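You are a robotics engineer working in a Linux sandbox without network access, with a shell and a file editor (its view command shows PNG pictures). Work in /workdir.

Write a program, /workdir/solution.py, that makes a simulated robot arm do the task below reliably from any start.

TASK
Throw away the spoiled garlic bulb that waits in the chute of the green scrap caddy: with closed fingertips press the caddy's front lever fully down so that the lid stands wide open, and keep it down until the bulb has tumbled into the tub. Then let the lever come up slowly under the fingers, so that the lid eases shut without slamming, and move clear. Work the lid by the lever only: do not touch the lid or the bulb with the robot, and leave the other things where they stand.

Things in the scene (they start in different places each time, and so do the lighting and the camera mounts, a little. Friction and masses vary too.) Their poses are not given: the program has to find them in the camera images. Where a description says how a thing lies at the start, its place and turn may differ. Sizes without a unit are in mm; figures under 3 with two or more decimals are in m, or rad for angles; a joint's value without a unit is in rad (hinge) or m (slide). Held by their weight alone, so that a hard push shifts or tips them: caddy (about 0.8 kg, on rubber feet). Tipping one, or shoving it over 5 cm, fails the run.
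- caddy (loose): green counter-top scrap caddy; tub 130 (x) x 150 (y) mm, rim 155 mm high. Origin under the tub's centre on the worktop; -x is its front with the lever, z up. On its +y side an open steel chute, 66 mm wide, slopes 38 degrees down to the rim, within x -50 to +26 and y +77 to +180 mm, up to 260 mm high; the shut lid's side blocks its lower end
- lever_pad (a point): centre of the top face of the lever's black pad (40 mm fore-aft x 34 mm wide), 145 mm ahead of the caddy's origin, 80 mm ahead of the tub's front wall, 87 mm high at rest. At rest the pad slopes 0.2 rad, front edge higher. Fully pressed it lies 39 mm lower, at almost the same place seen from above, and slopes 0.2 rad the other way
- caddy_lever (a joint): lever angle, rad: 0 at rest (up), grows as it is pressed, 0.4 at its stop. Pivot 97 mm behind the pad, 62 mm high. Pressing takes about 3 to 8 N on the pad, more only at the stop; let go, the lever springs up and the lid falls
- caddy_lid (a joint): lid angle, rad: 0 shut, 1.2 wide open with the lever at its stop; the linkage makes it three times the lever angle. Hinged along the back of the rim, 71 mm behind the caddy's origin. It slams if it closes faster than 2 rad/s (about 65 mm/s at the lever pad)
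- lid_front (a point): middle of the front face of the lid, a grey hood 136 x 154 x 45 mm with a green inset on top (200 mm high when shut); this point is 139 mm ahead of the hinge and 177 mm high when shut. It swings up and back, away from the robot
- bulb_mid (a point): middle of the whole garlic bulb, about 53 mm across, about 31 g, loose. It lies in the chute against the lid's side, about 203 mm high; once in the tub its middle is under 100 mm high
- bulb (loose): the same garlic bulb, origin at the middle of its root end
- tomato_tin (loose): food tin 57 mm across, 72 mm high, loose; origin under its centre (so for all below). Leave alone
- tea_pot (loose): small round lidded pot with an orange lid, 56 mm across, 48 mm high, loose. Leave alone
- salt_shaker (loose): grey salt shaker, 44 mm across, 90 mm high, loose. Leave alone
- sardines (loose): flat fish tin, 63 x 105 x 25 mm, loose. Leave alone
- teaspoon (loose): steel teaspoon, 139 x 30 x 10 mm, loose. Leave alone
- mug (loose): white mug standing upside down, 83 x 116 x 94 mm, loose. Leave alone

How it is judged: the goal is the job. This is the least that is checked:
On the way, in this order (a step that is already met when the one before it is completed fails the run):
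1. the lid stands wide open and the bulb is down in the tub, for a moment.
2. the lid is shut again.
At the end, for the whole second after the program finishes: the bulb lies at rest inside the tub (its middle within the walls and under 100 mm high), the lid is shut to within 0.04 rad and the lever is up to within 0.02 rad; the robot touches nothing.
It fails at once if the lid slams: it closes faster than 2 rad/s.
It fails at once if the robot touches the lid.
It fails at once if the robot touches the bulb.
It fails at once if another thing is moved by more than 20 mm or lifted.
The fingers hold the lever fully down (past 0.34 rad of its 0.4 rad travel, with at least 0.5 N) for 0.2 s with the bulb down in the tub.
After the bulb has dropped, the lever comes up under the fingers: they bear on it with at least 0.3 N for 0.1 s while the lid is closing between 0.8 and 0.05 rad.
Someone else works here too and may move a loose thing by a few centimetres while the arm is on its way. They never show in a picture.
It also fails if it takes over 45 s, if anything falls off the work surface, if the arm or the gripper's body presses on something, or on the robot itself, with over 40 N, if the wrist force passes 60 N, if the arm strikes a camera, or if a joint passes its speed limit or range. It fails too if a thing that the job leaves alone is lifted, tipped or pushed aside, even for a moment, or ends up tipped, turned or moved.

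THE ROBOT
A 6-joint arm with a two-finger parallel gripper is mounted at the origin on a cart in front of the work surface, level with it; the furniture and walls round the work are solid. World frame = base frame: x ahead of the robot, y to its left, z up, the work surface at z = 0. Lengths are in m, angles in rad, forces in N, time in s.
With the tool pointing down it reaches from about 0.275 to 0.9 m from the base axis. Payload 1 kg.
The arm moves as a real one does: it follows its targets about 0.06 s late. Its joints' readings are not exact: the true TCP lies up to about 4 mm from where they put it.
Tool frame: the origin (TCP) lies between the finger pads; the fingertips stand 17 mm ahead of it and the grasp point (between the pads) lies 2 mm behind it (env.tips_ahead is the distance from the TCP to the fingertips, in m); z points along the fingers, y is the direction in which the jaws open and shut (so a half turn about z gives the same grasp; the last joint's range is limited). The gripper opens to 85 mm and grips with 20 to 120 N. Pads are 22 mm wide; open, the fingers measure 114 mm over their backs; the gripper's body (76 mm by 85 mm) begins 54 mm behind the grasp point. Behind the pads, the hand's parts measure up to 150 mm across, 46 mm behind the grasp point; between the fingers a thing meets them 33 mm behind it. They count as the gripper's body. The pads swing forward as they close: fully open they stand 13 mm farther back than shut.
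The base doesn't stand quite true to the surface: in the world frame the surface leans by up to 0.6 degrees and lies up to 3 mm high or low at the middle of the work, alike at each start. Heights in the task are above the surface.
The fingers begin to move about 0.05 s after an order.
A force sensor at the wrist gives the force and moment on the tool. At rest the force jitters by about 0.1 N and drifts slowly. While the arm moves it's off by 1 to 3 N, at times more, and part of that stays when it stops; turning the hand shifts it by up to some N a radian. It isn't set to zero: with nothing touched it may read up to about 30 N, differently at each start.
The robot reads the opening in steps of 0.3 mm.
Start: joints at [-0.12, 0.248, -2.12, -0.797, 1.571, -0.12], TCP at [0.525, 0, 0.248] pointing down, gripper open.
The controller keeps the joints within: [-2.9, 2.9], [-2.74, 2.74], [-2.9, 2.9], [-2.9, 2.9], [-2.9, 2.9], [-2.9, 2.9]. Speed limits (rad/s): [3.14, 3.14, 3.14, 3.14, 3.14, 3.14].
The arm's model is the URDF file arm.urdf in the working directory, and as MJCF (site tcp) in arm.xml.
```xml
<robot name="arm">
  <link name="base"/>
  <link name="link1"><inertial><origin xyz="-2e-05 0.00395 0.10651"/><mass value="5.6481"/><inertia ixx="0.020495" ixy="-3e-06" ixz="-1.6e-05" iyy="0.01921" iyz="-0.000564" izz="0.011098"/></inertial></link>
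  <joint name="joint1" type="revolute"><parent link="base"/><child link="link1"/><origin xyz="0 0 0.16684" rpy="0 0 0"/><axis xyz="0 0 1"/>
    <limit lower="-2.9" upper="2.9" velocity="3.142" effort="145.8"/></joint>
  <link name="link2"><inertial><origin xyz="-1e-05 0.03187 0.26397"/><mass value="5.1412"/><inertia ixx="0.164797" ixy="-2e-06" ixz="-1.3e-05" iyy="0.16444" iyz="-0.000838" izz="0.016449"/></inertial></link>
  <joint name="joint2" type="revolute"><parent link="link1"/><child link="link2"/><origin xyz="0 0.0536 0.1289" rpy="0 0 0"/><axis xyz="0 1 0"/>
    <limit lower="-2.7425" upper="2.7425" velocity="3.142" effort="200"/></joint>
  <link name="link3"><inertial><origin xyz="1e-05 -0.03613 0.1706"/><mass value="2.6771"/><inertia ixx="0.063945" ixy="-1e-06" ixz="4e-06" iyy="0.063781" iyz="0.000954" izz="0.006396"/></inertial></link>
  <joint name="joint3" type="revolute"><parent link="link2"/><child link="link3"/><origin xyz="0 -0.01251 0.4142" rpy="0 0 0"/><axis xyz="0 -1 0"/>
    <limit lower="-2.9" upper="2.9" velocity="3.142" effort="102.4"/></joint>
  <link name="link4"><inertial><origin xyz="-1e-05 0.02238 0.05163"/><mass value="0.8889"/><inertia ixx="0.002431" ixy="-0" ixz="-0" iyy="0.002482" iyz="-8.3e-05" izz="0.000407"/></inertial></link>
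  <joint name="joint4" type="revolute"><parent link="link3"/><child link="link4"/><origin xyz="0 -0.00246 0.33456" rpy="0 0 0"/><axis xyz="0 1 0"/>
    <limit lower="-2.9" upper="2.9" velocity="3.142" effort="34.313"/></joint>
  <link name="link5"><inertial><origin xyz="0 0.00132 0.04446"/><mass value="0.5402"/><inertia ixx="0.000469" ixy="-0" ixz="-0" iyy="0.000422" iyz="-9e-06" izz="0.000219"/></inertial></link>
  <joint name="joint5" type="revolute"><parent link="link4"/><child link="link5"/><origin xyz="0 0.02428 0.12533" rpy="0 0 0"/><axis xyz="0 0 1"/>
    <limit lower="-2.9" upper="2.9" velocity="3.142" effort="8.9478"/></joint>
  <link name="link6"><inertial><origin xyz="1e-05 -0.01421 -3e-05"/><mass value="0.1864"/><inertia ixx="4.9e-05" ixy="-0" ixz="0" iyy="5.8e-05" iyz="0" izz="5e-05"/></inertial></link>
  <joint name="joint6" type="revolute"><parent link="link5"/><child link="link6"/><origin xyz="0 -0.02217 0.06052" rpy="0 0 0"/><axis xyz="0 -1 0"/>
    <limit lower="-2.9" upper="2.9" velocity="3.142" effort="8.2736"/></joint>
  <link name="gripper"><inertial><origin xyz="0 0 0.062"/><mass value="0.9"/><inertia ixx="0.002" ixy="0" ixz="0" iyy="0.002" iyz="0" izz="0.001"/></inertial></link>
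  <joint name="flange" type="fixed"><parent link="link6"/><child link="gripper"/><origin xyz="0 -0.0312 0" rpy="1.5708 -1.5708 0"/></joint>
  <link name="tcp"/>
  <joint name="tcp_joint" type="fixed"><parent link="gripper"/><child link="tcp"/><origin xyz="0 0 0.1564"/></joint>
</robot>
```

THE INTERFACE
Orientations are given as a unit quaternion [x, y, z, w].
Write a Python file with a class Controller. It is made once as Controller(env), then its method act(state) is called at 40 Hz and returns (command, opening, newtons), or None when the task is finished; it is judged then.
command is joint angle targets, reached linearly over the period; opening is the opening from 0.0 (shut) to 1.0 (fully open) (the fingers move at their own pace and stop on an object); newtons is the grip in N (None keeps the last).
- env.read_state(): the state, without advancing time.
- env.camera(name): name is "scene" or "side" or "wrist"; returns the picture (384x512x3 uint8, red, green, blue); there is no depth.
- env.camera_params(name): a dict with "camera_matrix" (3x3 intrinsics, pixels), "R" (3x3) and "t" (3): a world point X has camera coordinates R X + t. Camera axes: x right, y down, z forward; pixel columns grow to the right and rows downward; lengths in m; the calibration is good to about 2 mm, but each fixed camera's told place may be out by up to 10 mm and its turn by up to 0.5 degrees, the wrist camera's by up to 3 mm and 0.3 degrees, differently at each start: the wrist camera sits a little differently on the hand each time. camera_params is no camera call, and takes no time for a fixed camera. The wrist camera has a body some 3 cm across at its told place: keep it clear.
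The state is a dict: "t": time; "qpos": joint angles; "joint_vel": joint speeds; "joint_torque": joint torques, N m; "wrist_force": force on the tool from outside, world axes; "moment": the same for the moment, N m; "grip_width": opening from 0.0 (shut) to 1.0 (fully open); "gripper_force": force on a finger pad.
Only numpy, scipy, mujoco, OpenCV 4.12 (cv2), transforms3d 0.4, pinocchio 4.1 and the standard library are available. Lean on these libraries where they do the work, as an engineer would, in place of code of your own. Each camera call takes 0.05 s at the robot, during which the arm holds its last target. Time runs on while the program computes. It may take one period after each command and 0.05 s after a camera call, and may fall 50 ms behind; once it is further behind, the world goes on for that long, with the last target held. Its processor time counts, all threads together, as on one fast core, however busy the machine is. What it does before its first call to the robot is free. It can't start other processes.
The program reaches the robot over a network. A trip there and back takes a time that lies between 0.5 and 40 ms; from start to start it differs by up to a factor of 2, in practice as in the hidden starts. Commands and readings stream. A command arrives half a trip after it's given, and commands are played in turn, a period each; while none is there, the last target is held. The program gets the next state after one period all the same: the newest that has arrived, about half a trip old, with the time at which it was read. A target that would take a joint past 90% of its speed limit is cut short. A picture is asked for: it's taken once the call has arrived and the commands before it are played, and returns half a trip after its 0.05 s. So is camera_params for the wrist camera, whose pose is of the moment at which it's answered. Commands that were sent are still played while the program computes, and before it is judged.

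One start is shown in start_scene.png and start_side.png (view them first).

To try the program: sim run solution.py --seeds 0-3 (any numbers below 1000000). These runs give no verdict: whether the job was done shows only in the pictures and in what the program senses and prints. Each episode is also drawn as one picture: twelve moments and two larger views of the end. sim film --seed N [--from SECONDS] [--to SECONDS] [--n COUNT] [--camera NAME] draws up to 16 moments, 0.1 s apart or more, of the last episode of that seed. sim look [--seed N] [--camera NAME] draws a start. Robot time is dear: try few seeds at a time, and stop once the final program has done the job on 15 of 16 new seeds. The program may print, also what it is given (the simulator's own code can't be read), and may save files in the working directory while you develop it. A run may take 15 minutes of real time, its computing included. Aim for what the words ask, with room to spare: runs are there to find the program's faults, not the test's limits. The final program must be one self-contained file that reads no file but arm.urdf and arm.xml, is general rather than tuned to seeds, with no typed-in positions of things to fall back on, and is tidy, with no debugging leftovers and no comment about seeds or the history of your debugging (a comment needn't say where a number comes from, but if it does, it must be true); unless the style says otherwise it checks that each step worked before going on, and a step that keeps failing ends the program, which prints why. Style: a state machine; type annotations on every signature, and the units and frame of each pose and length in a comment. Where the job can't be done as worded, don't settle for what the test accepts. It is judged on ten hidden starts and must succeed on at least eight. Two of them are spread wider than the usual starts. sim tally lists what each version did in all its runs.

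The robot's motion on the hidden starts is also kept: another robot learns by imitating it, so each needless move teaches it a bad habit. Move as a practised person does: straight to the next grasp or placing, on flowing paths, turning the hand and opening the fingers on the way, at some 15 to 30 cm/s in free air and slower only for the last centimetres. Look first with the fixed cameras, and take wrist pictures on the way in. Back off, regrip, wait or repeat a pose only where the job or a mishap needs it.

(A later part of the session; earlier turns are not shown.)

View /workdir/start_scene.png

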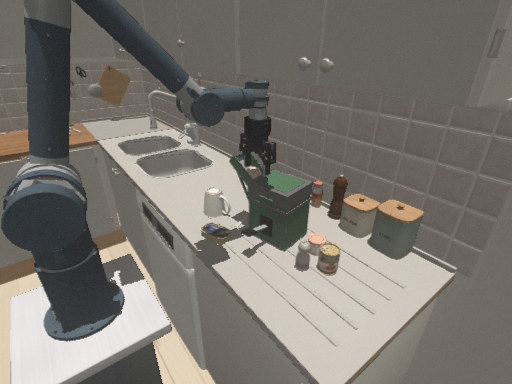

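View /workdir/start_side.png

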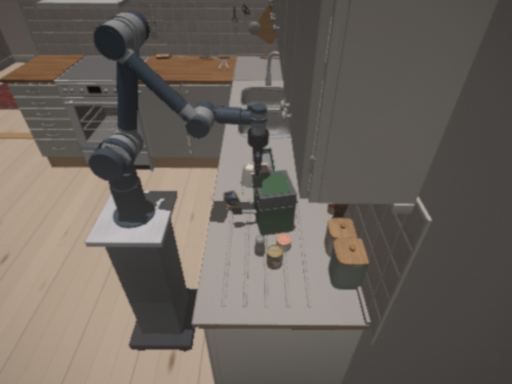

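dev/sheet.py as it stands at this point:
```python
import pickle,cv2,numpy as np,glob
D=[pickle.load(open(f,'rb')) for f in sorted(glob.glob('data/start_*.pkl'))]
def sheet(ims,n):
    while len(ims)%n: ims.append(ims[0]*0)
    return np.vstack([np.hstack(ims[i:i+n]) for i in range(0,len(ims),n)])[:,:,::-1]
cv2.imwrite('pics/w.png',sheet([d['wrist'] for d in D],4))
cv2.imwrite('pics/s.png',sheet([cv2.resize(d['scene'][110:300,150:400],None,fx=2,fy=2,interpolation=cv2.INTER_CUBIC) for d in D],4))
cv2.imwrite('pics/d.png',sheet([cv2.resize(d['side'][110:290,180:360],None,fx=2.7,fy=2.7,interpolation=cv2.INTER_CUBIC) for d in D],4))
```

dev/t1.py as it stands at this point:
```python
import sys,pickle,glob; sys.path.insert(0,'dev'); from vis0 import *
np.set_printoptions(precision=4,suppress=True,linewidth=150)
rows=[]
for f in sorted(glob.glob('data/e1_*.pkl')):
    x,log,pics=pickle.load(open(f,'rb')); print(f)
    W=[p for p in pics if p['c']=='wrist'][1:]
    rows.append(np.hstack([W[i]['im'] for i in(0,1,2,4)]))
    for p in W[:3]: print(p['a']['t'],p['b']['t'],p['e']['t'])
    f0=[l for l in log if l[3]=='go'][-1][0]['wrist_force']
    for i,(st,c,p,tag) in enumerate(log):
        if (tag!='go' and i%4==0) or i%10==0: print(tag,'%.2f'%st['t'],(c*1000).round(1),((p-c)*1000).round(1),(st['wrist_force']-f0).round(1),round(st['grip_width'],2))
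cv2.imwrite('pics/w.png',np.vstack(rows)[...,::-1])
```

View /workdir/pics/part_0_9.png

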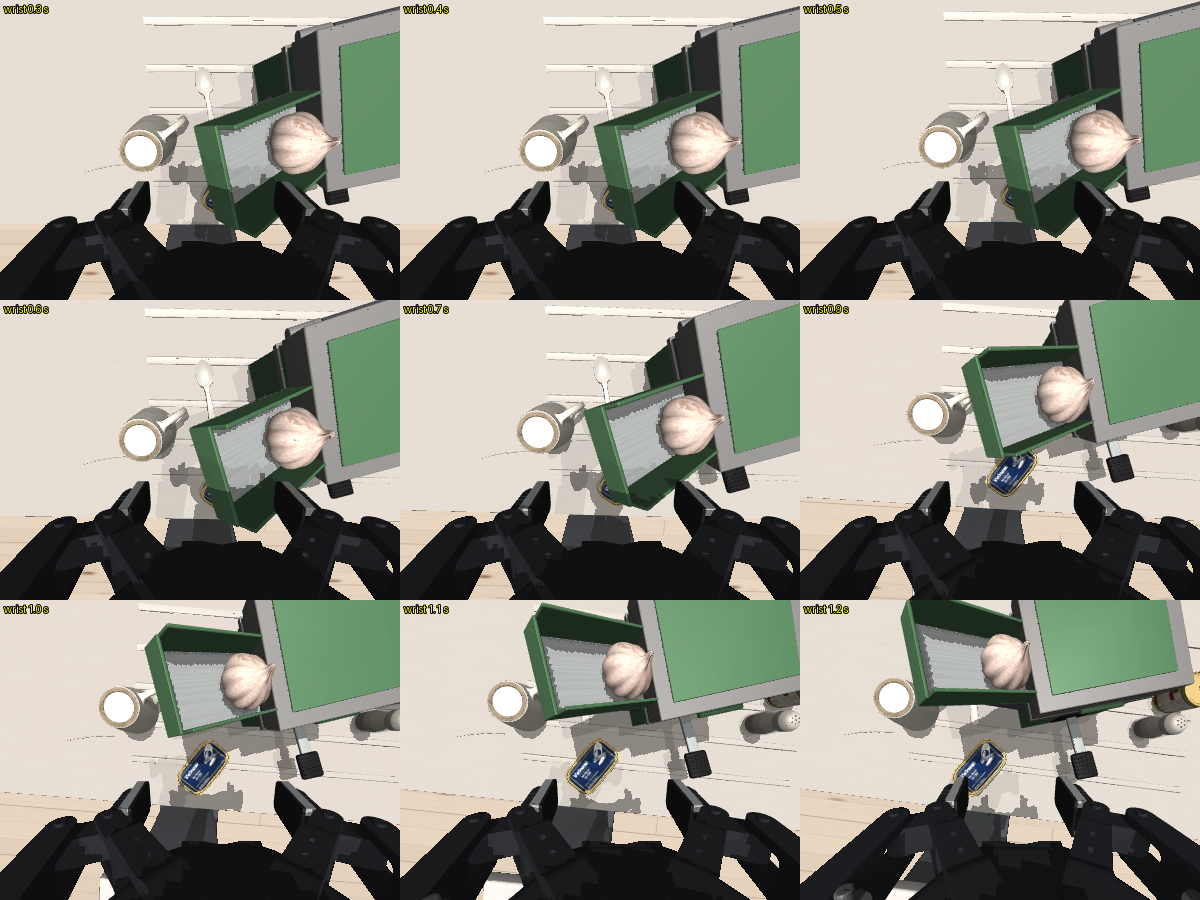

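```bash
cd /workdir; cat > solution.py <<'E'
"""Empty the scrap caddy's chute: press the lever, wait for the bulb, ease the lid shut.

Units are m, rad, s and N unless a comment says pixels. Frames:
  world  the robot's base frame.
  caddy  origin under the tub's centre, -x towards the lever, z up.
  tool   origin at the TCP, z along the fingers, x towards the wrist camera.
A caddy pose is [x, y, yaw] in the world frame.
A hand pose is [x, y, z, yaw, tilt]: the world position of the pressing edge of the shut
fingertips, the turn about the vertical, and how far the hand leans back from the caddy.
"""
from __future__ import annotations

from collections.abc import Callable, Generator, Iterator
from enum import Enum, auto
from typing import Any

import cv2
import mujoco
import numpy as np
from scipy.interpolate import BPoly, CubicHermiteSpline
from scipy.ndimage import map_coordinates
from scipy.optimize import least_squares
from scipy.spatial.transform import Rotation

Array = np.ndarray
PERIOD = 0.025  # s between commands
EXPOSURE = 0.05  # s from the taking of a picture to the end of its call

# The caddy: m, caddy frame.
PAD = np.array([-0.145, 0.0, 0.087])  # centre of the lever's pad at rest
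PIVOT = np.array([-0.048, 0.0, 0.062])  # the lever's pivot
STROKE = 0.039  # fall of the pad from rest to the stop
INSET = np.array([0.052, 0.061, 0.201])  # half length, half width and height of the lid's inset
TUB = np.array([0.065, 0.075, 0.004])  # half length, half width and height of the tub's lower edge
CHUTE = np.array([-0.050, 0.077, 0.260])  # the chute's least x, least y and top
BULB = np.array([-0.012, 0.103, 0.203])  # middle of the bulb while it waits

# The hand.
FINGER_HALF = np.array([0.011, 0.057])  # m, tool x and y: half size of the open fingers
TILT = 0.26  # rad: keeps the wrist camera off the lid, and the same fingertip edge on the pad
GRIP = 40.0  # N

# Motion. Heights are m above the pad at rest.
LOOK_HEIGHT = 0.095  # first wrist picture on the way in
HOVER_HEIGHT = 0.018  # last wrist picture
AIM_TOLERANCE = 0.005  # m: a sideways error that the last descent can take up
RETREAT = np.array([-0.020, 0.0, 0.075])  # m, caddy frame, from the pad to the final place
FREE_SPEED = 0.22  # m/s
TOUCH_SPEED = 0.035  # m/s
PRESS_SPEED = 0.045  # m/s
CREEP_SPEED = 0.009  # m/s, onto the lever's stop
RELEASE_SPEED = 0.028  # m/s: the lid slams at about 0.065
FREE_ACCEL = 0.6  # m/s^2
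LEVER_ACCEL = 0.12  # m/s^2
JOINT_SPEED = 1.8  # rad/s
POSE_METRIC = np.array([1.0, 1.0, 1.0, 0.1, 0.1])  # m of path per m or rad of a hand pose
ARM_LAG = 0.08  # s from a command to the reading that shows it

# Checks.
TOUCH_FORCE = 2.0  # N upward: the fingers have met the pad
STOP_RISE = 1.8  # N above the running force: the lever has met its stop
JAM_FORCE = 15.0  # N upward: more than the lever can need
MIN_EDGES = 12  # outline samples that must agree with the pictures
BULB_SHARE = 0.25  # share of pink pixels at which the bulb counts as seen
MAX_TRIES = 3


# ---------------------------------------------------------------- geometry

def to_world(caddy: Array, points: Array) -> Array:
    """World positions (..., n, 3) of caddy-frame points (n, 3), for caddy poses (..., 3)."""
    points = np.atleast_2d(points)
    cos, sin = np.cos(caddy[..., 2:3]), np.sin(caddy[..., 2:3])
    x = caddy[..., 0:1] + cos * points[:, 0] - sin * points[:, 1]
    y = caddy[..., 1:2] + sin * points[:, 0] + cos * points[:, 1]
    return np.stack([x, y, np.broadcast_to(points[:, 2], x.shape)], axis=-1)


def to_caddy(caddy: Array, points: Array) -> Array:
    """Caddy-frame positions of world points."""
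    return Rotation.from_euler("z", -caddy[2]).apply(points - [caddy[0], caddy[1], 0.0])


def hand_at(caddy: Array, point: Array) -> Array:
    """The pressing hand pose with the fingertips at a caddy-frame point."""
    return np.r_[to_world(caddy, point)[0], caddy[2], TILT]


def hand_rotation(hand: Array) -> Rotation:
    """Tool-to-world rotation of a hand pose."""
    return Rotation.from_euler("ZYX", [hand[3], -hand[4], np.pi])


def pad_shift(depth: float) -> float:
    """The pad's move along caddy x (m) when it has swung `depth` (m) down from rest."""
    arm = PAD - PIVOT
    return float(-np.sqrt(arm @ arm - (arm[2] - max(depth, 0.0)) ** 2) - arm[0])


def by_chute(caddy: Array, hand: Array) -> bool:
    """Whether the open fingers, seen from above, are in or behind the chute."""
    corners = FINGER_HALF * [[1, 1], [1, -1], [-1, 1], [-1, -1]] + [FINGER_HALF[0], 0.0]
    fingers = to_caddy(caddy, hand[:3] + hand_rotation(hand).apply(np.c_[corners, np.zeros(4)]))
    return bool(np.all(fingers.max(axis=0)[:2] > CHUTE[:2] - [0.006, 0.015]))


def approach_curve(caddy: Array, hand: Array) -> Array:
    """Bezier control poses from the hand, round the front of the caddy, to just above the pad."""
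    start = to_caddy(caddy, hand[:3])
    controls = [hand]
    height = start[2]
    if by_chute(caddy, hand):
        height = max(height, CHUTE[2] + 0.015)
        controls += [np.r_[hand[:2], height, hand[3:]]] * 2
    front = hand_at(caddy, np.array([min(start[0], PAD[0] - 0.01), 0.7 * start[1], height]))
    above = hand_at(caddy, PAD + [-0.005, 0.0, LOOK_HEIGHT + 0.02])
    return np.array([*controls, front, above, hand_at(caddy, PAD + [0.0, 0.0, HOVER_HEIGHT])])


def landing_curve(hand: Array, heading: Array, goal: Array) -> Array:
    """Bezier control poses that leave `hand` along `heading` and come down onto `goal`."""
    reach = max(hand[2] - goal[2], 0.0) / 3
    return np.array([hand, hand + reach * heading, goal + [0.0, 0.0, reach, 0.0, 0.0], goal])


# ---------------------------------------------------------------- vision

def outline() -> tuple[Array, Array]:
    """Points (m, caddy frame) where the caddy's green ends, and unit steps out of the green."""
    along = np.linspace(-0.85, 0.85, 8)
    samples = []
    for side in (-1, 1):
        samples += [(INSET * [side, u, 1], [side, 0, 0]) for u in along]
        samples += [(INSET * [u, side, 1], [0, side, 0]) for u in along]
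        samples += [([-TUB[0], side * TUB[1], z], [0, side, 0]) for z in np.linspace(0.04, 0.11, 5)]
    samples += [(TUB * [-1, u, 1], [-1, 0, 0]) for u in np.linspace(-0.85, 0.85, 12)]
    points, normals = zip(*samples)
    return np.array(points, float), np.array(normals, float)


EDGE_POINTS, EDGE_NORMALS = outline()


class View:
    """A picture with the projection of the camera that took it."""

    def __init__(self, image: Array, intrinsics: Array, extrinsics: Array) -> None:
        """`intrinsics` is 3x3, in pixels; `extrinsics` is the 4x4 world-to-camera transform."""
        self.projection = intrinsics @ extrinsics[:3]
        self.colour = cv2.GaussianBlur(image, (3, 3), 0.8).astype(np.float32)
        red, green, blue = cv2.split(self.colour)
        greenness = (green - (red + blue) / 2) / (green + 8)
        self.green = ((greenness > 0.11) & (green > cv2.max(red, blue) * 1.04)).astype(np.uint8)

    def project(self, points: Array) -> Array:
        """Pixels (column, row) of world points."""
        rays = points @ self.projection[:, :3].T + self.projection[:, 3]
        return rays[..., :2] / np.maximum(rays[..., 2:], 1e-3)

    def sample(self, layer: Array, points: Array) -> Array:
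        """Values of a per-pixel layer at world points; NaN outside the picture."""
        pixels = self.project(points).astype(np.float32)
        return cv2.remap(layer.astype(np.float32), pixels, None, cv2.INTER_LINEAR,
                         borderValue=float("nan"))

    def edge_votes(self, poses: Array, margin: float) -> Array:
        """Per caddy pose and outline sample: green `margin` (m) inside less green as far outside."""
        inside = self.sample(self.green, to_world(poses, EDGE_POINTS - margin * EDGE_NORMALS))
        outside = self.sample(self.green, to_world(poses, EDGE_POINTS + margin * EDGE_NORMALS))
        return np.nan_to_num(inside - outside)

    def edge_distance(self) -> Array:
        """Signed distance (pixels) from the border of the green."""
        return (cv2.distanceTransform(1 - self.green, cv2.DIST_L2, 3)
                - cv2.distanceTransform(self.green, cv2.DIST_L2, 3))

    def bulb_share(self, caddy: Array) -> float:
        """Share of the waiting bulb's place that is pinker than the grey of the room."""
        red, green, _ = cv2.split(self.colour)
        pinkness = (red - green) / (green + 20)
        pink = pinkness > np.median(pinkness[::4, ::4]) + 0.035
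        spread = pose_grid(*[np.linspace(-0.012, 0.012, 4)] * 3)
        return float(np.nan_to_num(self.sample(pink, to_world(caddy[None], BULB + spread))).mean())


def pose_grid(first: Array, second: Array, third: Array) -> Array:
    """All combinations (n, 3) of three lists of values."""
    return np.stack(np.meshgrid(first, second, third), axis=-1).reshape(-1, 3)


def poses_on_green(views: list[View]) -> Array:
    """Caddy poses in the arm's reach whose tub and inset lie on green in the given views."""
    places = pose_grid(np.arange(0.275, 0.9, 0.01), np.arange(-0.6, 0.6, 0.01), np.zeros(1))
    probes = np.vstack([pose_grid([-0.03, 0.03], [-0.035, 0.035], [0.04, INSET[2]])])
    votes = sum(np.nansum(view.sample(view.green, to_world(places, probes)), axis=1) for view in views)
    turns = pose_grid([0.0], [0.0], np.arange(-0.9, 0.91, 0.1))
    return (places[np.argsort(votes)[-80:], None] + turns).reshape(-1, 3)


def poses_around(caddy: Array) -> Array:
    """Caddy poses that a nudge of a few centimetres can lead to."""
    shifts = np.linspace(-0.06, 0.06, 13)
    return caddy + pose_grid(shifts, shifts, np.linspace(-0.3, 0.3, 7))


def fit_caddy(views: list[View], candidates: Array) -> Array | None:
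    """The caddy pose whose outline fits the pictures best, or None if too little of it shows."""
    votes = sum(view.edge_votes(candidates, 0.008).sum(axis=1) for view in views)
    pose = candidates[np.argmax(votes)]
    distances = [view.edge_distance() for view in views]

    def residuals(trial: Array, seen: list[Array]) -> Array:
        """Distance (pixels) of each seen outline sample from the border of the green."""
        return np.concatenate([
            map_coordinates(distance, view.project(to_world(trial, EDGE_POINTS[mask])).T[::-1],
                            order=1, mode="nearest")
            for view, distance, mask in zip(views, distances, seen)])

    for margin in (0.008, 0.006):
        seen = [view.edge_votes(pose[None], margin)[0] > 0.6 for view in views]
        normals = np.vstack([EDGE_NORMALS[mask] for mask in seen])
        if len(normals) < MIN_EDGES or np.abs(normals).sum(axis=0)[:2].min() < 2:
            return None
        pose = least_squares(residuals, pose, args=(seen,), loss="cauchy", f_scale=1.5,
                             x_scale=[0.01, 0.01, 0.1], max_nfev=12).x
    return pose


# ---------------------------------------------------------------- kinematics

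class Arm:
    """Forward and inverse kinematics from the arm's MJCF model."""

    def __init__(self, tips_ahead: float) -> None:
        """`tips_ahead` (m) is the distance from the TCP to the fingertips."""
        self.model = mujoco.MjModel.from_xml_path("arm.xml")
        self.data = mujoco.MjData(self.model)
        self.site = self.model.site("tcp").id
        self.edge = np.array([-FINGER_HALF[0], 0.0, tips_ahead])  # m, tool frame

    def tool(self, joints: Array) -> Array:
        """The 4x4 tool-to-world transform."""
        self.data.qpos[:] = joints
        mujoco.mj_kinematics(self.model, self.data)
        frame = np.eye(4)
        frame[:3, :3] = self.data.site_xmat[self.site].reshape(3, 3)
        frame[:3, 3] = self.data.site_xpos[self.site]
        return frame

    def hand(self, joints: Array) -> Array:
        """The hand pose at given joint angles."""
        frame = self.tool(joints)
        yaw, pitch, _ = Rotation.from_matrix(frame[:3, :3]).as_euler("ZYX")
        return np.r_[frame[:3, 3] + frame[:3, :3] @ self.edge, yaw, -pitch]

    def solve(self, hand: Array, joints: Array) -> Array:
        """Joint angles for a hand pose, by Newton steps from nearby joint angles."""
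        rotation, jacobian = hand_rotation(hand).as_matrix(), np.zeros((6, 6))
        for _ in range(3):
            frame = self.tool(joints)
            edge = frame[:3, 3] + frame[:3, :3] @ self.edge
            mujoco.mj_comPos(self.model, self.data)
            mujoco.mj_jac(self.model, self.data, jacobian[:3], jacobian[3:], edge,
                          self.model.site_bodyid[self.site])
            turn = Rotation.from_matrix(rotation @ frame[:3, :3].T).as_rotvec()
            joints = joints + np.linalg.lstsq(jacobian, np.r_[hand[:3] - edge, turn], rcond=1e-3)[0]
        return joints


# ---------------------------------------------------------------- state machine

class Phase(Enum):
    LOCATE = auto()
    APPROACH = auto()
    ALIGN = auto()
    TOUCH = auto()
    PRESS = auto()
    HOLD = auto()
    RELEASE = auto()
    RETREAT = auto()
    VERIFY = auto()
    DONE = auto()


Step = Generator[None, None, Phase]  # yields once per control period, returns the next phase


class Controller:
    """Runs the phases in turn; each one updates the joint targets and names its successor."""

    def __init__(self, env: Any) -> None:
        self.env = env
        self.arm = Arm(env.tips_ahead)
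        self.state: dict[str, Any] = env.read_state()
        self.joints = np.array(self.state["qpos"])  # rad, the present target
        self.hand = self.arm.hand(self.joints)  # the present target as a hand pose
        self.heading = np.zeros(5)  # change of the hand pose per m of path
        self.speed = 0.0  # m/s along the path
        self.opening = 1.0
        self.wrist_intrinsics, extrinsics = self.calibration("wrist")
        self.wrist_mount = extrinsics @ self.arm.tool(self.joints)  # tool-to-camera transform
        self.caddy = np.full(3, np.nan)  # caddy pose, known after LOCATE
        self.free_force = 0.0  # N, world z: the sensor's reading with nothing touched
        self.pad_height = float(PAD[2])  # m, world z: where the fingertips met the pad
        self.fault: str | None = None  # why the present try has failed
        self.tries = 0
        self.machine = self.run()

    def act(self, state: dict[str, Any]) -> tuple[Array, float, float] | None:
        self.state = state
        try:
            next(self.machine)
        except StopIteration:
            return None
        return self.joints, self.opening, GRIP

    def run(self) -> Iterator[None]:
        steps: dict[Phase, Callable[[], Step]] = {
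            Phase.LOCATE: self.locate, Phase.APPROACH: self.approach, Phase.ALIGN: self.align,
            Phase.TOUCH: self.touch, Phase.PRESS: self.press, Phase.HOLD: self.hold,
            Phase.RELEASE: self.release, Phase.RETREAT: self.retreat, Phase.VERIFY: self.verify}
        phase = Phase.LOCATE
        while phase is not Phase.DONE:
            phase = yield from steps[phase]()

    def retry(self, reason: str, phase: Phase) -> Phase:
        """Count a failed try; go on with `phase`, or end the program if it keeps failing."""
        self.tries += 1
        self.fault = None
        if self.tries >= MAX_TRIES:
            print(f"Giving up: {reason}.")
            return Phase.DONE
        print(f"Trying again: {reason}.")
        return phase

    # ------------------------------------------------------------ phases

    def locate(self) -> Step:
        """Find the caddy with all three cameras while the arm stands still."""
        views = [self.look(name) for name in ("scene", "side", "wrist")]
        caddy = fit_caddy(views, poses_on_green(views[:2]))
        if caddy is None:
            yield from self.wait(0.3)
            return self.retry("the caddy is not in the pictures", Phase.LOCATE)
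        self.caddy = caddy
        return Phase.APPROACH

    def approach(self) -> Step:
        """Swing round to above the pad, shutting the fingers once they are clear of the chute."""
        for _ in self.follow(approach_curve(self.caddy, self.hand), TOUCH_SPEED):
            if not by_chute(self.caddy, self.hand):
                self.opening = 0.0
            yield
            if self.hand[2] < PAD[2] + LOOK_HEIGHT:
                break
        return Phase.ALIGN

    def align(self) -> Step:
        """Come down to just above the pad, following the caddy in wrist pictures."""
        for _ in range(5):
            if not self.track():
                self.fault = "the caddy is lost from the pictures"
                return Phase.RETREAT
            goal = hand_at(self.caddy, PAD + [0.0, 0.0, HOVER_HEIGHT])
            if np.linalg.norm((goal - self.hand) * POSE_METRIC) < AIM_TOLERANCE:
                return Phase.TOUCH
            yield from self.follow(landing_curve(self.hand, self.heading, goal), TOUCH_SPEED)
        self.fault = "the caddy does not stay in one place"
        return Phase.RETREAT

    def touch(self) -> Step:
        """Descend steadily until the pad pushes back."""
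        if self.state["grip_width"] > 0.05:
            self.fault = "the fingers have not shut"
            return Phase.RETREAT
        self.speed = TOUCH_SPEED
        start, goal = self.hand, hand_at(self.caddy, PAD)
        readings = []
        while self.hand[2] > PAD[2] - 0.015:
            height = self.arm.hand(self.state["qpos"])[2]
            if height > PAD[2] + 0.009 or len(readings) < 3:
                readings.append(self.state["wrist_force"][2])
                self.free_force = float(np.median(readings[-7:]))
            elif self.load() > TOUCH_FORCE:
                self.pad_height = height + TOUCH_SPEED * PERIOD / 2
                return Phase.PRESS
            target = self.hand[2] - TOUCH_SPEED * PERIOD
            hand = start + (goal - start) * min(2 * (start[2] - target) / HOVER_HEIGHT, 1.0)
            hand[2] = target
            self.command(hand)
            yield
        self.fault = "the fingers did not meet the pad"
        return Phase.RETREAT

    def press(self) -> Step:
        """Follow the pad's arc down, and stop as soon as the force rises at the lever's stop."""
        loads = []
        while self.depth() < STROKE + 0.007:
            loads.append(self.load())
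            felt_depth = self.pad_height - self.arm.hand(self.state["qpos"])[2]
            if felt_depth > STROKE - 0.004 and loads[-1] > np.median(loads[-12:]) + STOP_RISE:
                self.move_lever(self.depth() - self.speed * ARM_LAG)
                self.speed = 0.0
                yield
                return Phase.HOLD
            if loads[-1] > JAM_FORCE:
                self.fault = "the lever is blocked"
                return Phase.RELEASE
            self.pace(STROKE - 0.002 - self.depth(), PRESS_SPEED, CREEP_SPEED, LEVER_ACCEL)
            self.move_lever(self.depth() + self.speed * PERIOD)
            yield
        self.fault = "the lever's stop was not felt"
        return Phase.RELEASE

    def hold(self) -> Step:
        """Keep the lid wide open until the chute is empty and the bulb has had time to land."""
        deadline = self.state["t"] + 3.0
        while any(self.look(name).bulb_share(self.caddy) > BULB_SHARE for name in ("scene", "side")):
            if self.state["t"] > deadline:
                self.fault = "the bulb stays in the chute"
                return Phase.RELEASE
            yield from self.wait(0.1)
        yield from self.wait(0.4)
        return Phase.RELEASE

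    def release(self) -> Step:
        """Rise along the pad's arc, slowly enough for the lid, until the pad is left behind."""
        self.speed = 0.0
        while self.depth() > -0.006:
            self.pace(np.inf, RELEASE_SPEED, RELEASE_SPEED, LEVER_ACCEL)
            self.move_lever(self.depth() - self.speed * PERIOD)
            yield
        return Phase.RETREAT

    def retreat(self) -> Step:
        """Move up and back, clear of the lever."""
        goal = hand_at(self.caddy, PAD + RETREAT)
        rising = self.hand + [0.0, 0.0, (goal[2] - self.hand[2]) / 2, 0.0, 0.0]
        self.speed = min(self.speed, RELEASE_SPEED)
        yield from self.follow(np.array([self.hand, rising, goal]), 0.0)
        return Phase.VERIFY

    def verify(self) -> Step:
        """Check that the lid is shut and the chute is empty, or start another try."""
        if self.fault:
            yield from self.wait(0.1)
            return self.retry(self.fault, Phase.ALIGN)
        view = self.look("scene")
        if view.bulb_share(self.caddy) > BULB_SHARE:
            return self.retry("the bulb is still in the chute", Phase.ALIGN)
        if not self.lid_is_shut(view):
            return self.retry("the lid has not shut", Phase.ALIGN)
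        print("Done: the chute is empty and the lid is shut.")
        return Phase.DONE

    # ------------------------------------------------------------ sensing

    def calibration(self, name: str) -> tuple[Array, Array]:
        """A camera's intrinsics (pixels) and 4x4 world-to-camera transform."""
        params = self.env.camera_params(name)
        extrinsics = np.eye(4)
        extrinsics[:3, :3], extrinsics[:3, 3] = params["R"], params["t"]
        return np.array(params["camera_matrix"]), extrinsics

    def look(self, name: str) -> View:
        """Take a picture; the wrist camera is placed by the joint angles of that moment."""
        if name != "wrist":
            return View(self.env.camera(name), *self.calibration(name))
        before = self.env.read_state()
        image = self.env.camera(name)
        after = self.env.read_state()
        motion = CubicHermiteSpline(*([before[key], after[key]] for key in ("t", "qpos", "joint_vel")))
        tool = self.arm.tool(motion(max(after["t"] - EXPOSURE, before["t"])))
        return View(image, self.wrist_intrinsics, self.wrist_mount @ np.linalg.inv(tool))

    def track(self) -> bool:
        """Update the caddy pose from a wrist picture, helped by the fixed cameras if need be."""
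        views = [self.look("wrist")]
        caddy = fit_caddy(views, poses_around(self.caddy))
        if caddy is None:
            views += [self.look("scene"), self.look("side")]
            caddy = fit_caddy(views, poses_on_green(views[1:]))
        if caddy is not None:
            self.caddy = caddy
        return caddy is not None

    def lid_is_shut(self, view: View) -> bool:
        """Whether the lid's inset is seen lying at its shut height."""
        votes = view.edge_votes(self.caddy + pose_grid(*[[-0.008, 0.0, 0.008]] * 2, [0.0]), 0.008)
        return bool(votes[:, EDGE_POINTS[:, 2] == INSET[2]].mean(axis=1).max() > 0.4)

    def load(self) -> float:
        """Upward force on the fingers (N, world z)."""
        return float(self.state["wrist_force"][2] - self.free_force)

    def depth(self) -> float:
        """How far (m) the fingertips' target lies below the pad's rest height."""
        return float(self.pad_height - self.hand[2])

    # ------------------------------------------------------------ motion

    def command(self, hand: Array) -> None:
        """Make a hand pose the present target."""
        self.hand, self.joints = hand, self.arm.solve(hand, self.joints)

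    def move_lever(self, depth: float) -> None:
        """Aim the fingertips at the point of the pad's arc `depth` (m) below its rest height."""
        self.command(hand_at(self.caddy, np.array([PAD[0] + pad_shift(depth), 0.0, self.pad_height - depth])))

    def pace(self, remaining: float, top: float, final: float, accel: float) -> None:
        """Ramp the speed towards `top` (m/s), braking to reach `final` in `remaining` (m)."""
        braking = np.sqrt(final ** 2 + 2 * accel * max(remaining - self.speed * PERIOD, 0.0))
        self.speed = min(self.speed + accel * PERIOD, top, braking)

    def follow(self, controls: Array, final_speed: float) -> Iterator[None]:
        """Move along the Bezier curve of given control poses, ending at `final_speed` (m/s)."""
        poses = BPoly(controls[:, None], [0.0, 1.0])(np.linspace(0.0, 1.0, 200))
        lengths = np.r_[0.0, np.cumsum(np.linalg.norm(np.diff(poses, axis=0) * POSE_METRIC, axis=1))]

        def pose_at(distance: float) -> Array:
            return np.array([np.interp(distance, lengths, column) for column in poses.T])

        done = 0.0
        while done < lengths[-1]:
            self.pace(lengths[-1] - done, FREE_SPEED, max(final_speed, FREE_ACCEL * PERIOD), FREE_ACCEL)
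            joint_step = self.arm.solve(pose_at(done + self.speed * PERIOD), self.joints) - self.joints
            self.speed /= max(np.abs(joint_step).max() / (JOINT_SPEED * PERIOD), 1.0)
            done += self.speed * PERIOD
            hand = pose_at(done)
            change = hand - self.hand
            self.heading = change / max(np.linalg.norm(change * POSE_METRIC), 1e-9)
            self.command(hand)
            yield

    def wait(self, seconds: float) -> Iterator[None]:
        """Hold the present target."""
        self.speed = 0.0
        for _ in range(round(seconds / PERIOD)):
            yield
E
cat > dev/t3.py <<'E'
import sys,pickle,glob,time; sys.path.insert(0,'.'); from solution import *
np.set_printoptions(precision=4,suppress=True,linewidth=170)
arm=Arm(.017)
def E(p): A=np.eye(4);A[:3,:3]=p['R'];A[:3,3]=p['t'];return A
def V(im,p): return View(im,p['camera_matrix'],E(p))
for f in sorted(glob.glob('data/start_*.pkl')):
    d=pickle.load(open(f,'rb')); t=time.process_time(); vs=[V(d[c],d[c+'_p']) for c in('scene','side','wrist')]
    x=fit_caddy(vs,poses_on_green(vs[:2])); t=time.process_time()-t
    print(x,'%.3f'%t,[int((v.edge_votes(x[None],.006)>.6).sum()) for v in vs],[round(v.bulb_share(x),2) for v in vs[:2]], fit_caddy(vs[:2],poses_on_green(vs[:2]))-x,by_chute(x,arm.hand(d['st']['qpos'])))
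for f in sorted(glob.glob('data/e1_*.pkl')):
    x,log,pics=pickle.load(open(f,'rb')); print(f,x)
    W=[p for p in pics if p['c']=='wrist']
    H=E(W[0]['p'])@arm.tool(W[0]['e']['qpos'])
    ref=fit_caddy([V(W[5]['im'],W[5]['p'])],poses_around(x)); print('hover',ref)
    for w in W[1:5]:
        a,b=w['a'],w['b']; mo=CubicHermiteSpline([a['t'],b['t']],[a['qpos'],b['qpos']],[a['joint_vel'],b['joint_vel']])
        o=[]
        for dt in(.065,.05,.025,0):
            t=time.process_time()
            v=View(w['im'],w['p']['camera_matrix'],H@np.linalg.inv(arm.tool(mo(b['t']-dt)))); r=fit_caddy([v],poses_around(x)); t=time.process_time()-t
            o.append(None if r is None else ((r-ref)*1000).round(1))
        print(*o,'%.3f'%t)
    print([(p['c'],p['tag'],round(V(p['im'],p['p']).bulb_share(ref),2)) for p in pics if p['c']!='wrist'])
E
OMP_NUM_THREADS=1 OPENBLAS_NUM_THREADS=1 python dev/t3.py
```

```text
[0.5918 0.1851 0.3151] 0.115 [24, 24, 18] [0.72, 0.0] [ 0.004  -0.0027 -0.0515] False
[ 0.5838 -0.0696 -0.2942] 0.096 [26, 29, 12] [0.88, 0.96] [ 0.0025 -0.0009  0.0523] True
[ 0.625  -0.096  -0.3917] 0.097 [18, 30, 14] [0.75, 0.85] [ 0.0022  0.     -0.0166] False
[ 0.5722 -0.0762  0.0574] 0.086 [28, 13, 30] [0.78, 0.91] [ 0.0021 -0.002   0.0167] True
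[ 0.6079 -0.0911 -0.2952] 0.096 [41, 21, 16] [0.87, 0.8] [-0.0019 -0.0003  0.0174] False
[ 0.5805  0.0795 -0.1557] 0.095 [29, 4, 32] [0.74, 0.64] [-0.0053  0.0109  0.0559] False
[ 0.5946 -0.1039 -0.097 ] 0.089 [46, 40, 0] [0.92, 0.96] [ 0.0003  0.0005 -0.0049] False
[ 0.5569  0.1538 -0.1976] 0.073 [26, 9, 22] [0.82, 0.55] [-0.0045  0.0062 -0.017 ] False
[0.5974 0.1439 0.201 ] 0.107 [20, 14, 17] [0.63, 0.5] [ 0.0071 -0.0043 -0.0121] False
[ 0.5838 -0.1605  0.2863] 0.096 [34, 19, 11] [0.71, 0.9] [-0.0075 -0.002   0.0065] True
data/e1_0.581_-0.080.pkl [ 0.5806 -0.08   -0.2975]
hover [ 0.5822 -0.082  -0.2475]
[ -1.3   2.7 -32.1] [ -3.1   1.2 -47.3] [ -0.1  -3.  -50.2] [ -3.1  -4.9 -57.2] 0.027
[ -1.6   2.6 -30. ] [  0.7   0.9 -45.4] [  1.2  -1.1 -59.9] [ -3.6  -6.9 -60.9] 0.026
[ -0.1   1.9 -40.1] [ -0.5   3.3 -50.6] [-12.7  -5.6 -56.9] [-16.3  -8.3 -91.3] 0.029
[ -0.1   0.5 -28.4] [  0.1   0.4 -27.2] [   1.4    0.7 -124.7] [   1.2    0.4 -103.3] 0.025
[('scene', '', 0.82), ('side', '', 0.78), ('scene', 'hover', 0.86), ('side', 'hover', 0.78), ('scene', 'hold', 0.0), ('scene', 'hold', 0.0), ('scene', 'hold', 0.0), ('side', 'hold', 0.0), ('scene', 'up', 0.0)]
data/e1_0.582_-0.166.pkl [ 0.5818 -0.1655  0.2108]
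hover None
Traceback (most recent call last):
  File "/workdir/dev/t3.py", line 21, in <module>
    o.append(None if r is None else ((r-ref)*1000).round(1))
                                      ~^~~~
TypeError: unsupported operand type(s) for -: 'float' and 'NoneType'
```

```bash
cd /workdir; cat > dev/lib.py <<'E'
import sys,pickle,glob,time; sys.path.insert(0,'.'); from solution import *
import solution as S
np.set_printoptions(precision=4,suppress=True,linewidth=170)
arm=Arm(.017)
def E(p): A=np.eye(4);A[:3,:3]=p['R'];A[:3,3]=p['t'];return A
def V(im,p): return View(im,p['camera_matrix'],E(p))
def draw(v,x,crop=None,k=1):
    im=(255*(v.colour/255)**.7).astype(np.uint8); im[v.green>0]=(im[v.green>0]*.5+[0,120,0]).astype(np.uint8)
    im=cv2.resize(im,None,fx=k,fy=k,interpolation=cv2.INTER_NEAREST)
    if x is not None:
        ok=v.edge_votes(x[None],.006)[0]>.6
        for p,o in zip(v.project(to_world(x,EDGE_POINTS)),ok):
            if np.abs(p).max()<2000: cv2.circle(im,tuple(int(round((a+.5)*k-.5)) for a in p),2,(255,255,0) if o else (255,0,0),-1)
    if crop:
        c=v.project(to_world(x,np.array([0,0,.12])))[0]*k; im=cv2.getRectSubPix(im,(512,384),tuple(map(float,c)))
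    return im
def sheet(ims,n,f):
    while len(ims)%n: ims.append(ims[0]*0)
    cv2.imwrite(f,np.vstack([np.hstack(ims[i:i+n]) for i in range(0,len(ims),n)])[:,:,::-1])
E
cat > dev/t4.py <<'E'
from lib import *
ims=[]
for i in (1,6,5):
    d=pickle.load(open(f'data/start_0{i}.pkl','rb')); vs=[V(d[c],d[c+'_p']) for c in('scene','side','wrist')]
    x=fit_caddy(vs,poses_on_green(vs[:2])); ims+=[draw(vs[0],x,1,3),draw(vs[1],x,1,3),draw(vs[2],x)]
for f in sorted(glob.glob('data/e1_*.pkl')):
    x,log,pics=pickle.load(open(f,'rb')); W=[p for p in pics if p['c']=='wrist']; ims.append(draw(V(W[5]['im'],W[5]['p']),x))
sheet(ims,3,'pics/w.png')
E
python dev/t4.py
```

View /workdir/pics/w.png

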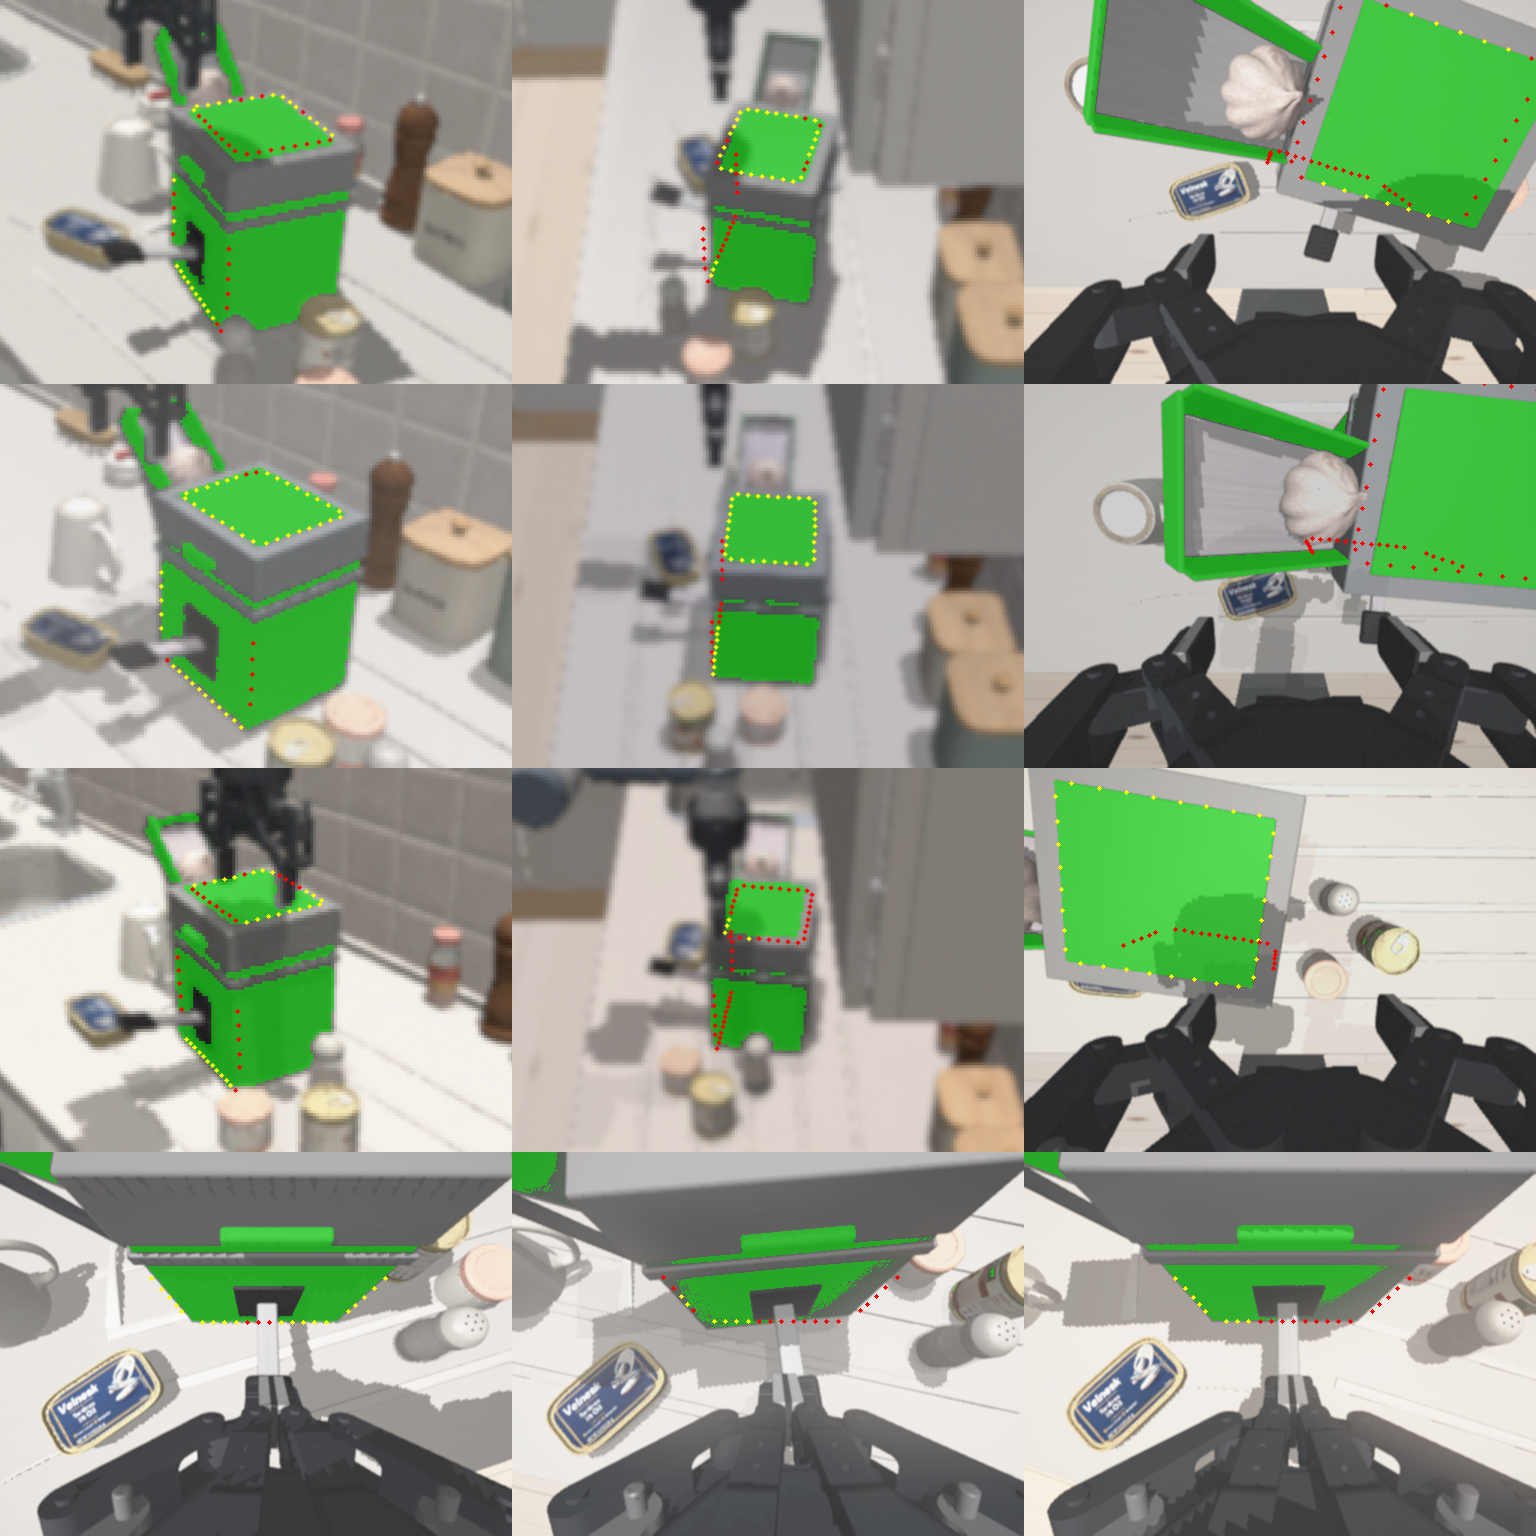

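```bash
cd /workdir; cat > dev/t5.py <<'E'
from lib import *
ims=[]
for f in sorted(glob.glob('data/e1_*.pkl')):
    x,log,pics=pickle.load(open(f,'rb')); W=[p for p in pics if p['c']=='wrist']
    for i in(3,5):
        v=V(W[i]['im'],W[i]['p']); r,g,b=cv2.split(v.colour)
        for G in ((g-(r+b)/2)/(g+8),(g-np.maximum(r,b))/(g+8)):
            ims.append(cv2.applyColorMap(np.clip((G+.1)/.4*255,0,255).astype(np.uint8),cv2.COLORMAP_TURBO)[...,::-1])
    print(v.colour[130,[170,200,300,340,360,400]],v.colour[160,[200,220,300,320,340]])
sheet(ims,4,'pics/w.png')
E
python dev/t5.py
```

View /workdir/pics/w.png

```text
[[ 53.  68.  54.]
 [ 53.  68.  54.]
 [ 46.  59.  48.]
 [ 46.  58.  48.]
 [ 53.  66.  54.]
 [109. 100.  82.]] [[53. 68. 55.]
 [54. 68. 55.]
 [46. 58. 48.]
 [54. 67. 55.]
 [53. 67. 54.]]
[[ 59.  67.  58.]
 [ 52.  62.  52.]
 [ 52.  62.  52.]
 [ 60.  68.  59.]
 [ 66.  72.  63.]
 [120. 116. 111.]] [[ 58.  66.  57.]
 [ 56.  65.  56.]
 [ 61.  69.  60.]
 [ 67.  73.  65.]
 [118. 120. 112.]]
[[ 61.  72.  60.]
 [ 59.  71.  59.]
 [ 63.  74.  61.]
 [ 72.  79.  67.]
 [ 80.  84.  72.]
 [191. 177. 168.]] [[65. 75. 63.]
 [67. 76. 64.]
 [77. 83. 72.]
 [84. 87. 76.]
 [95. 96. 85.]]
```

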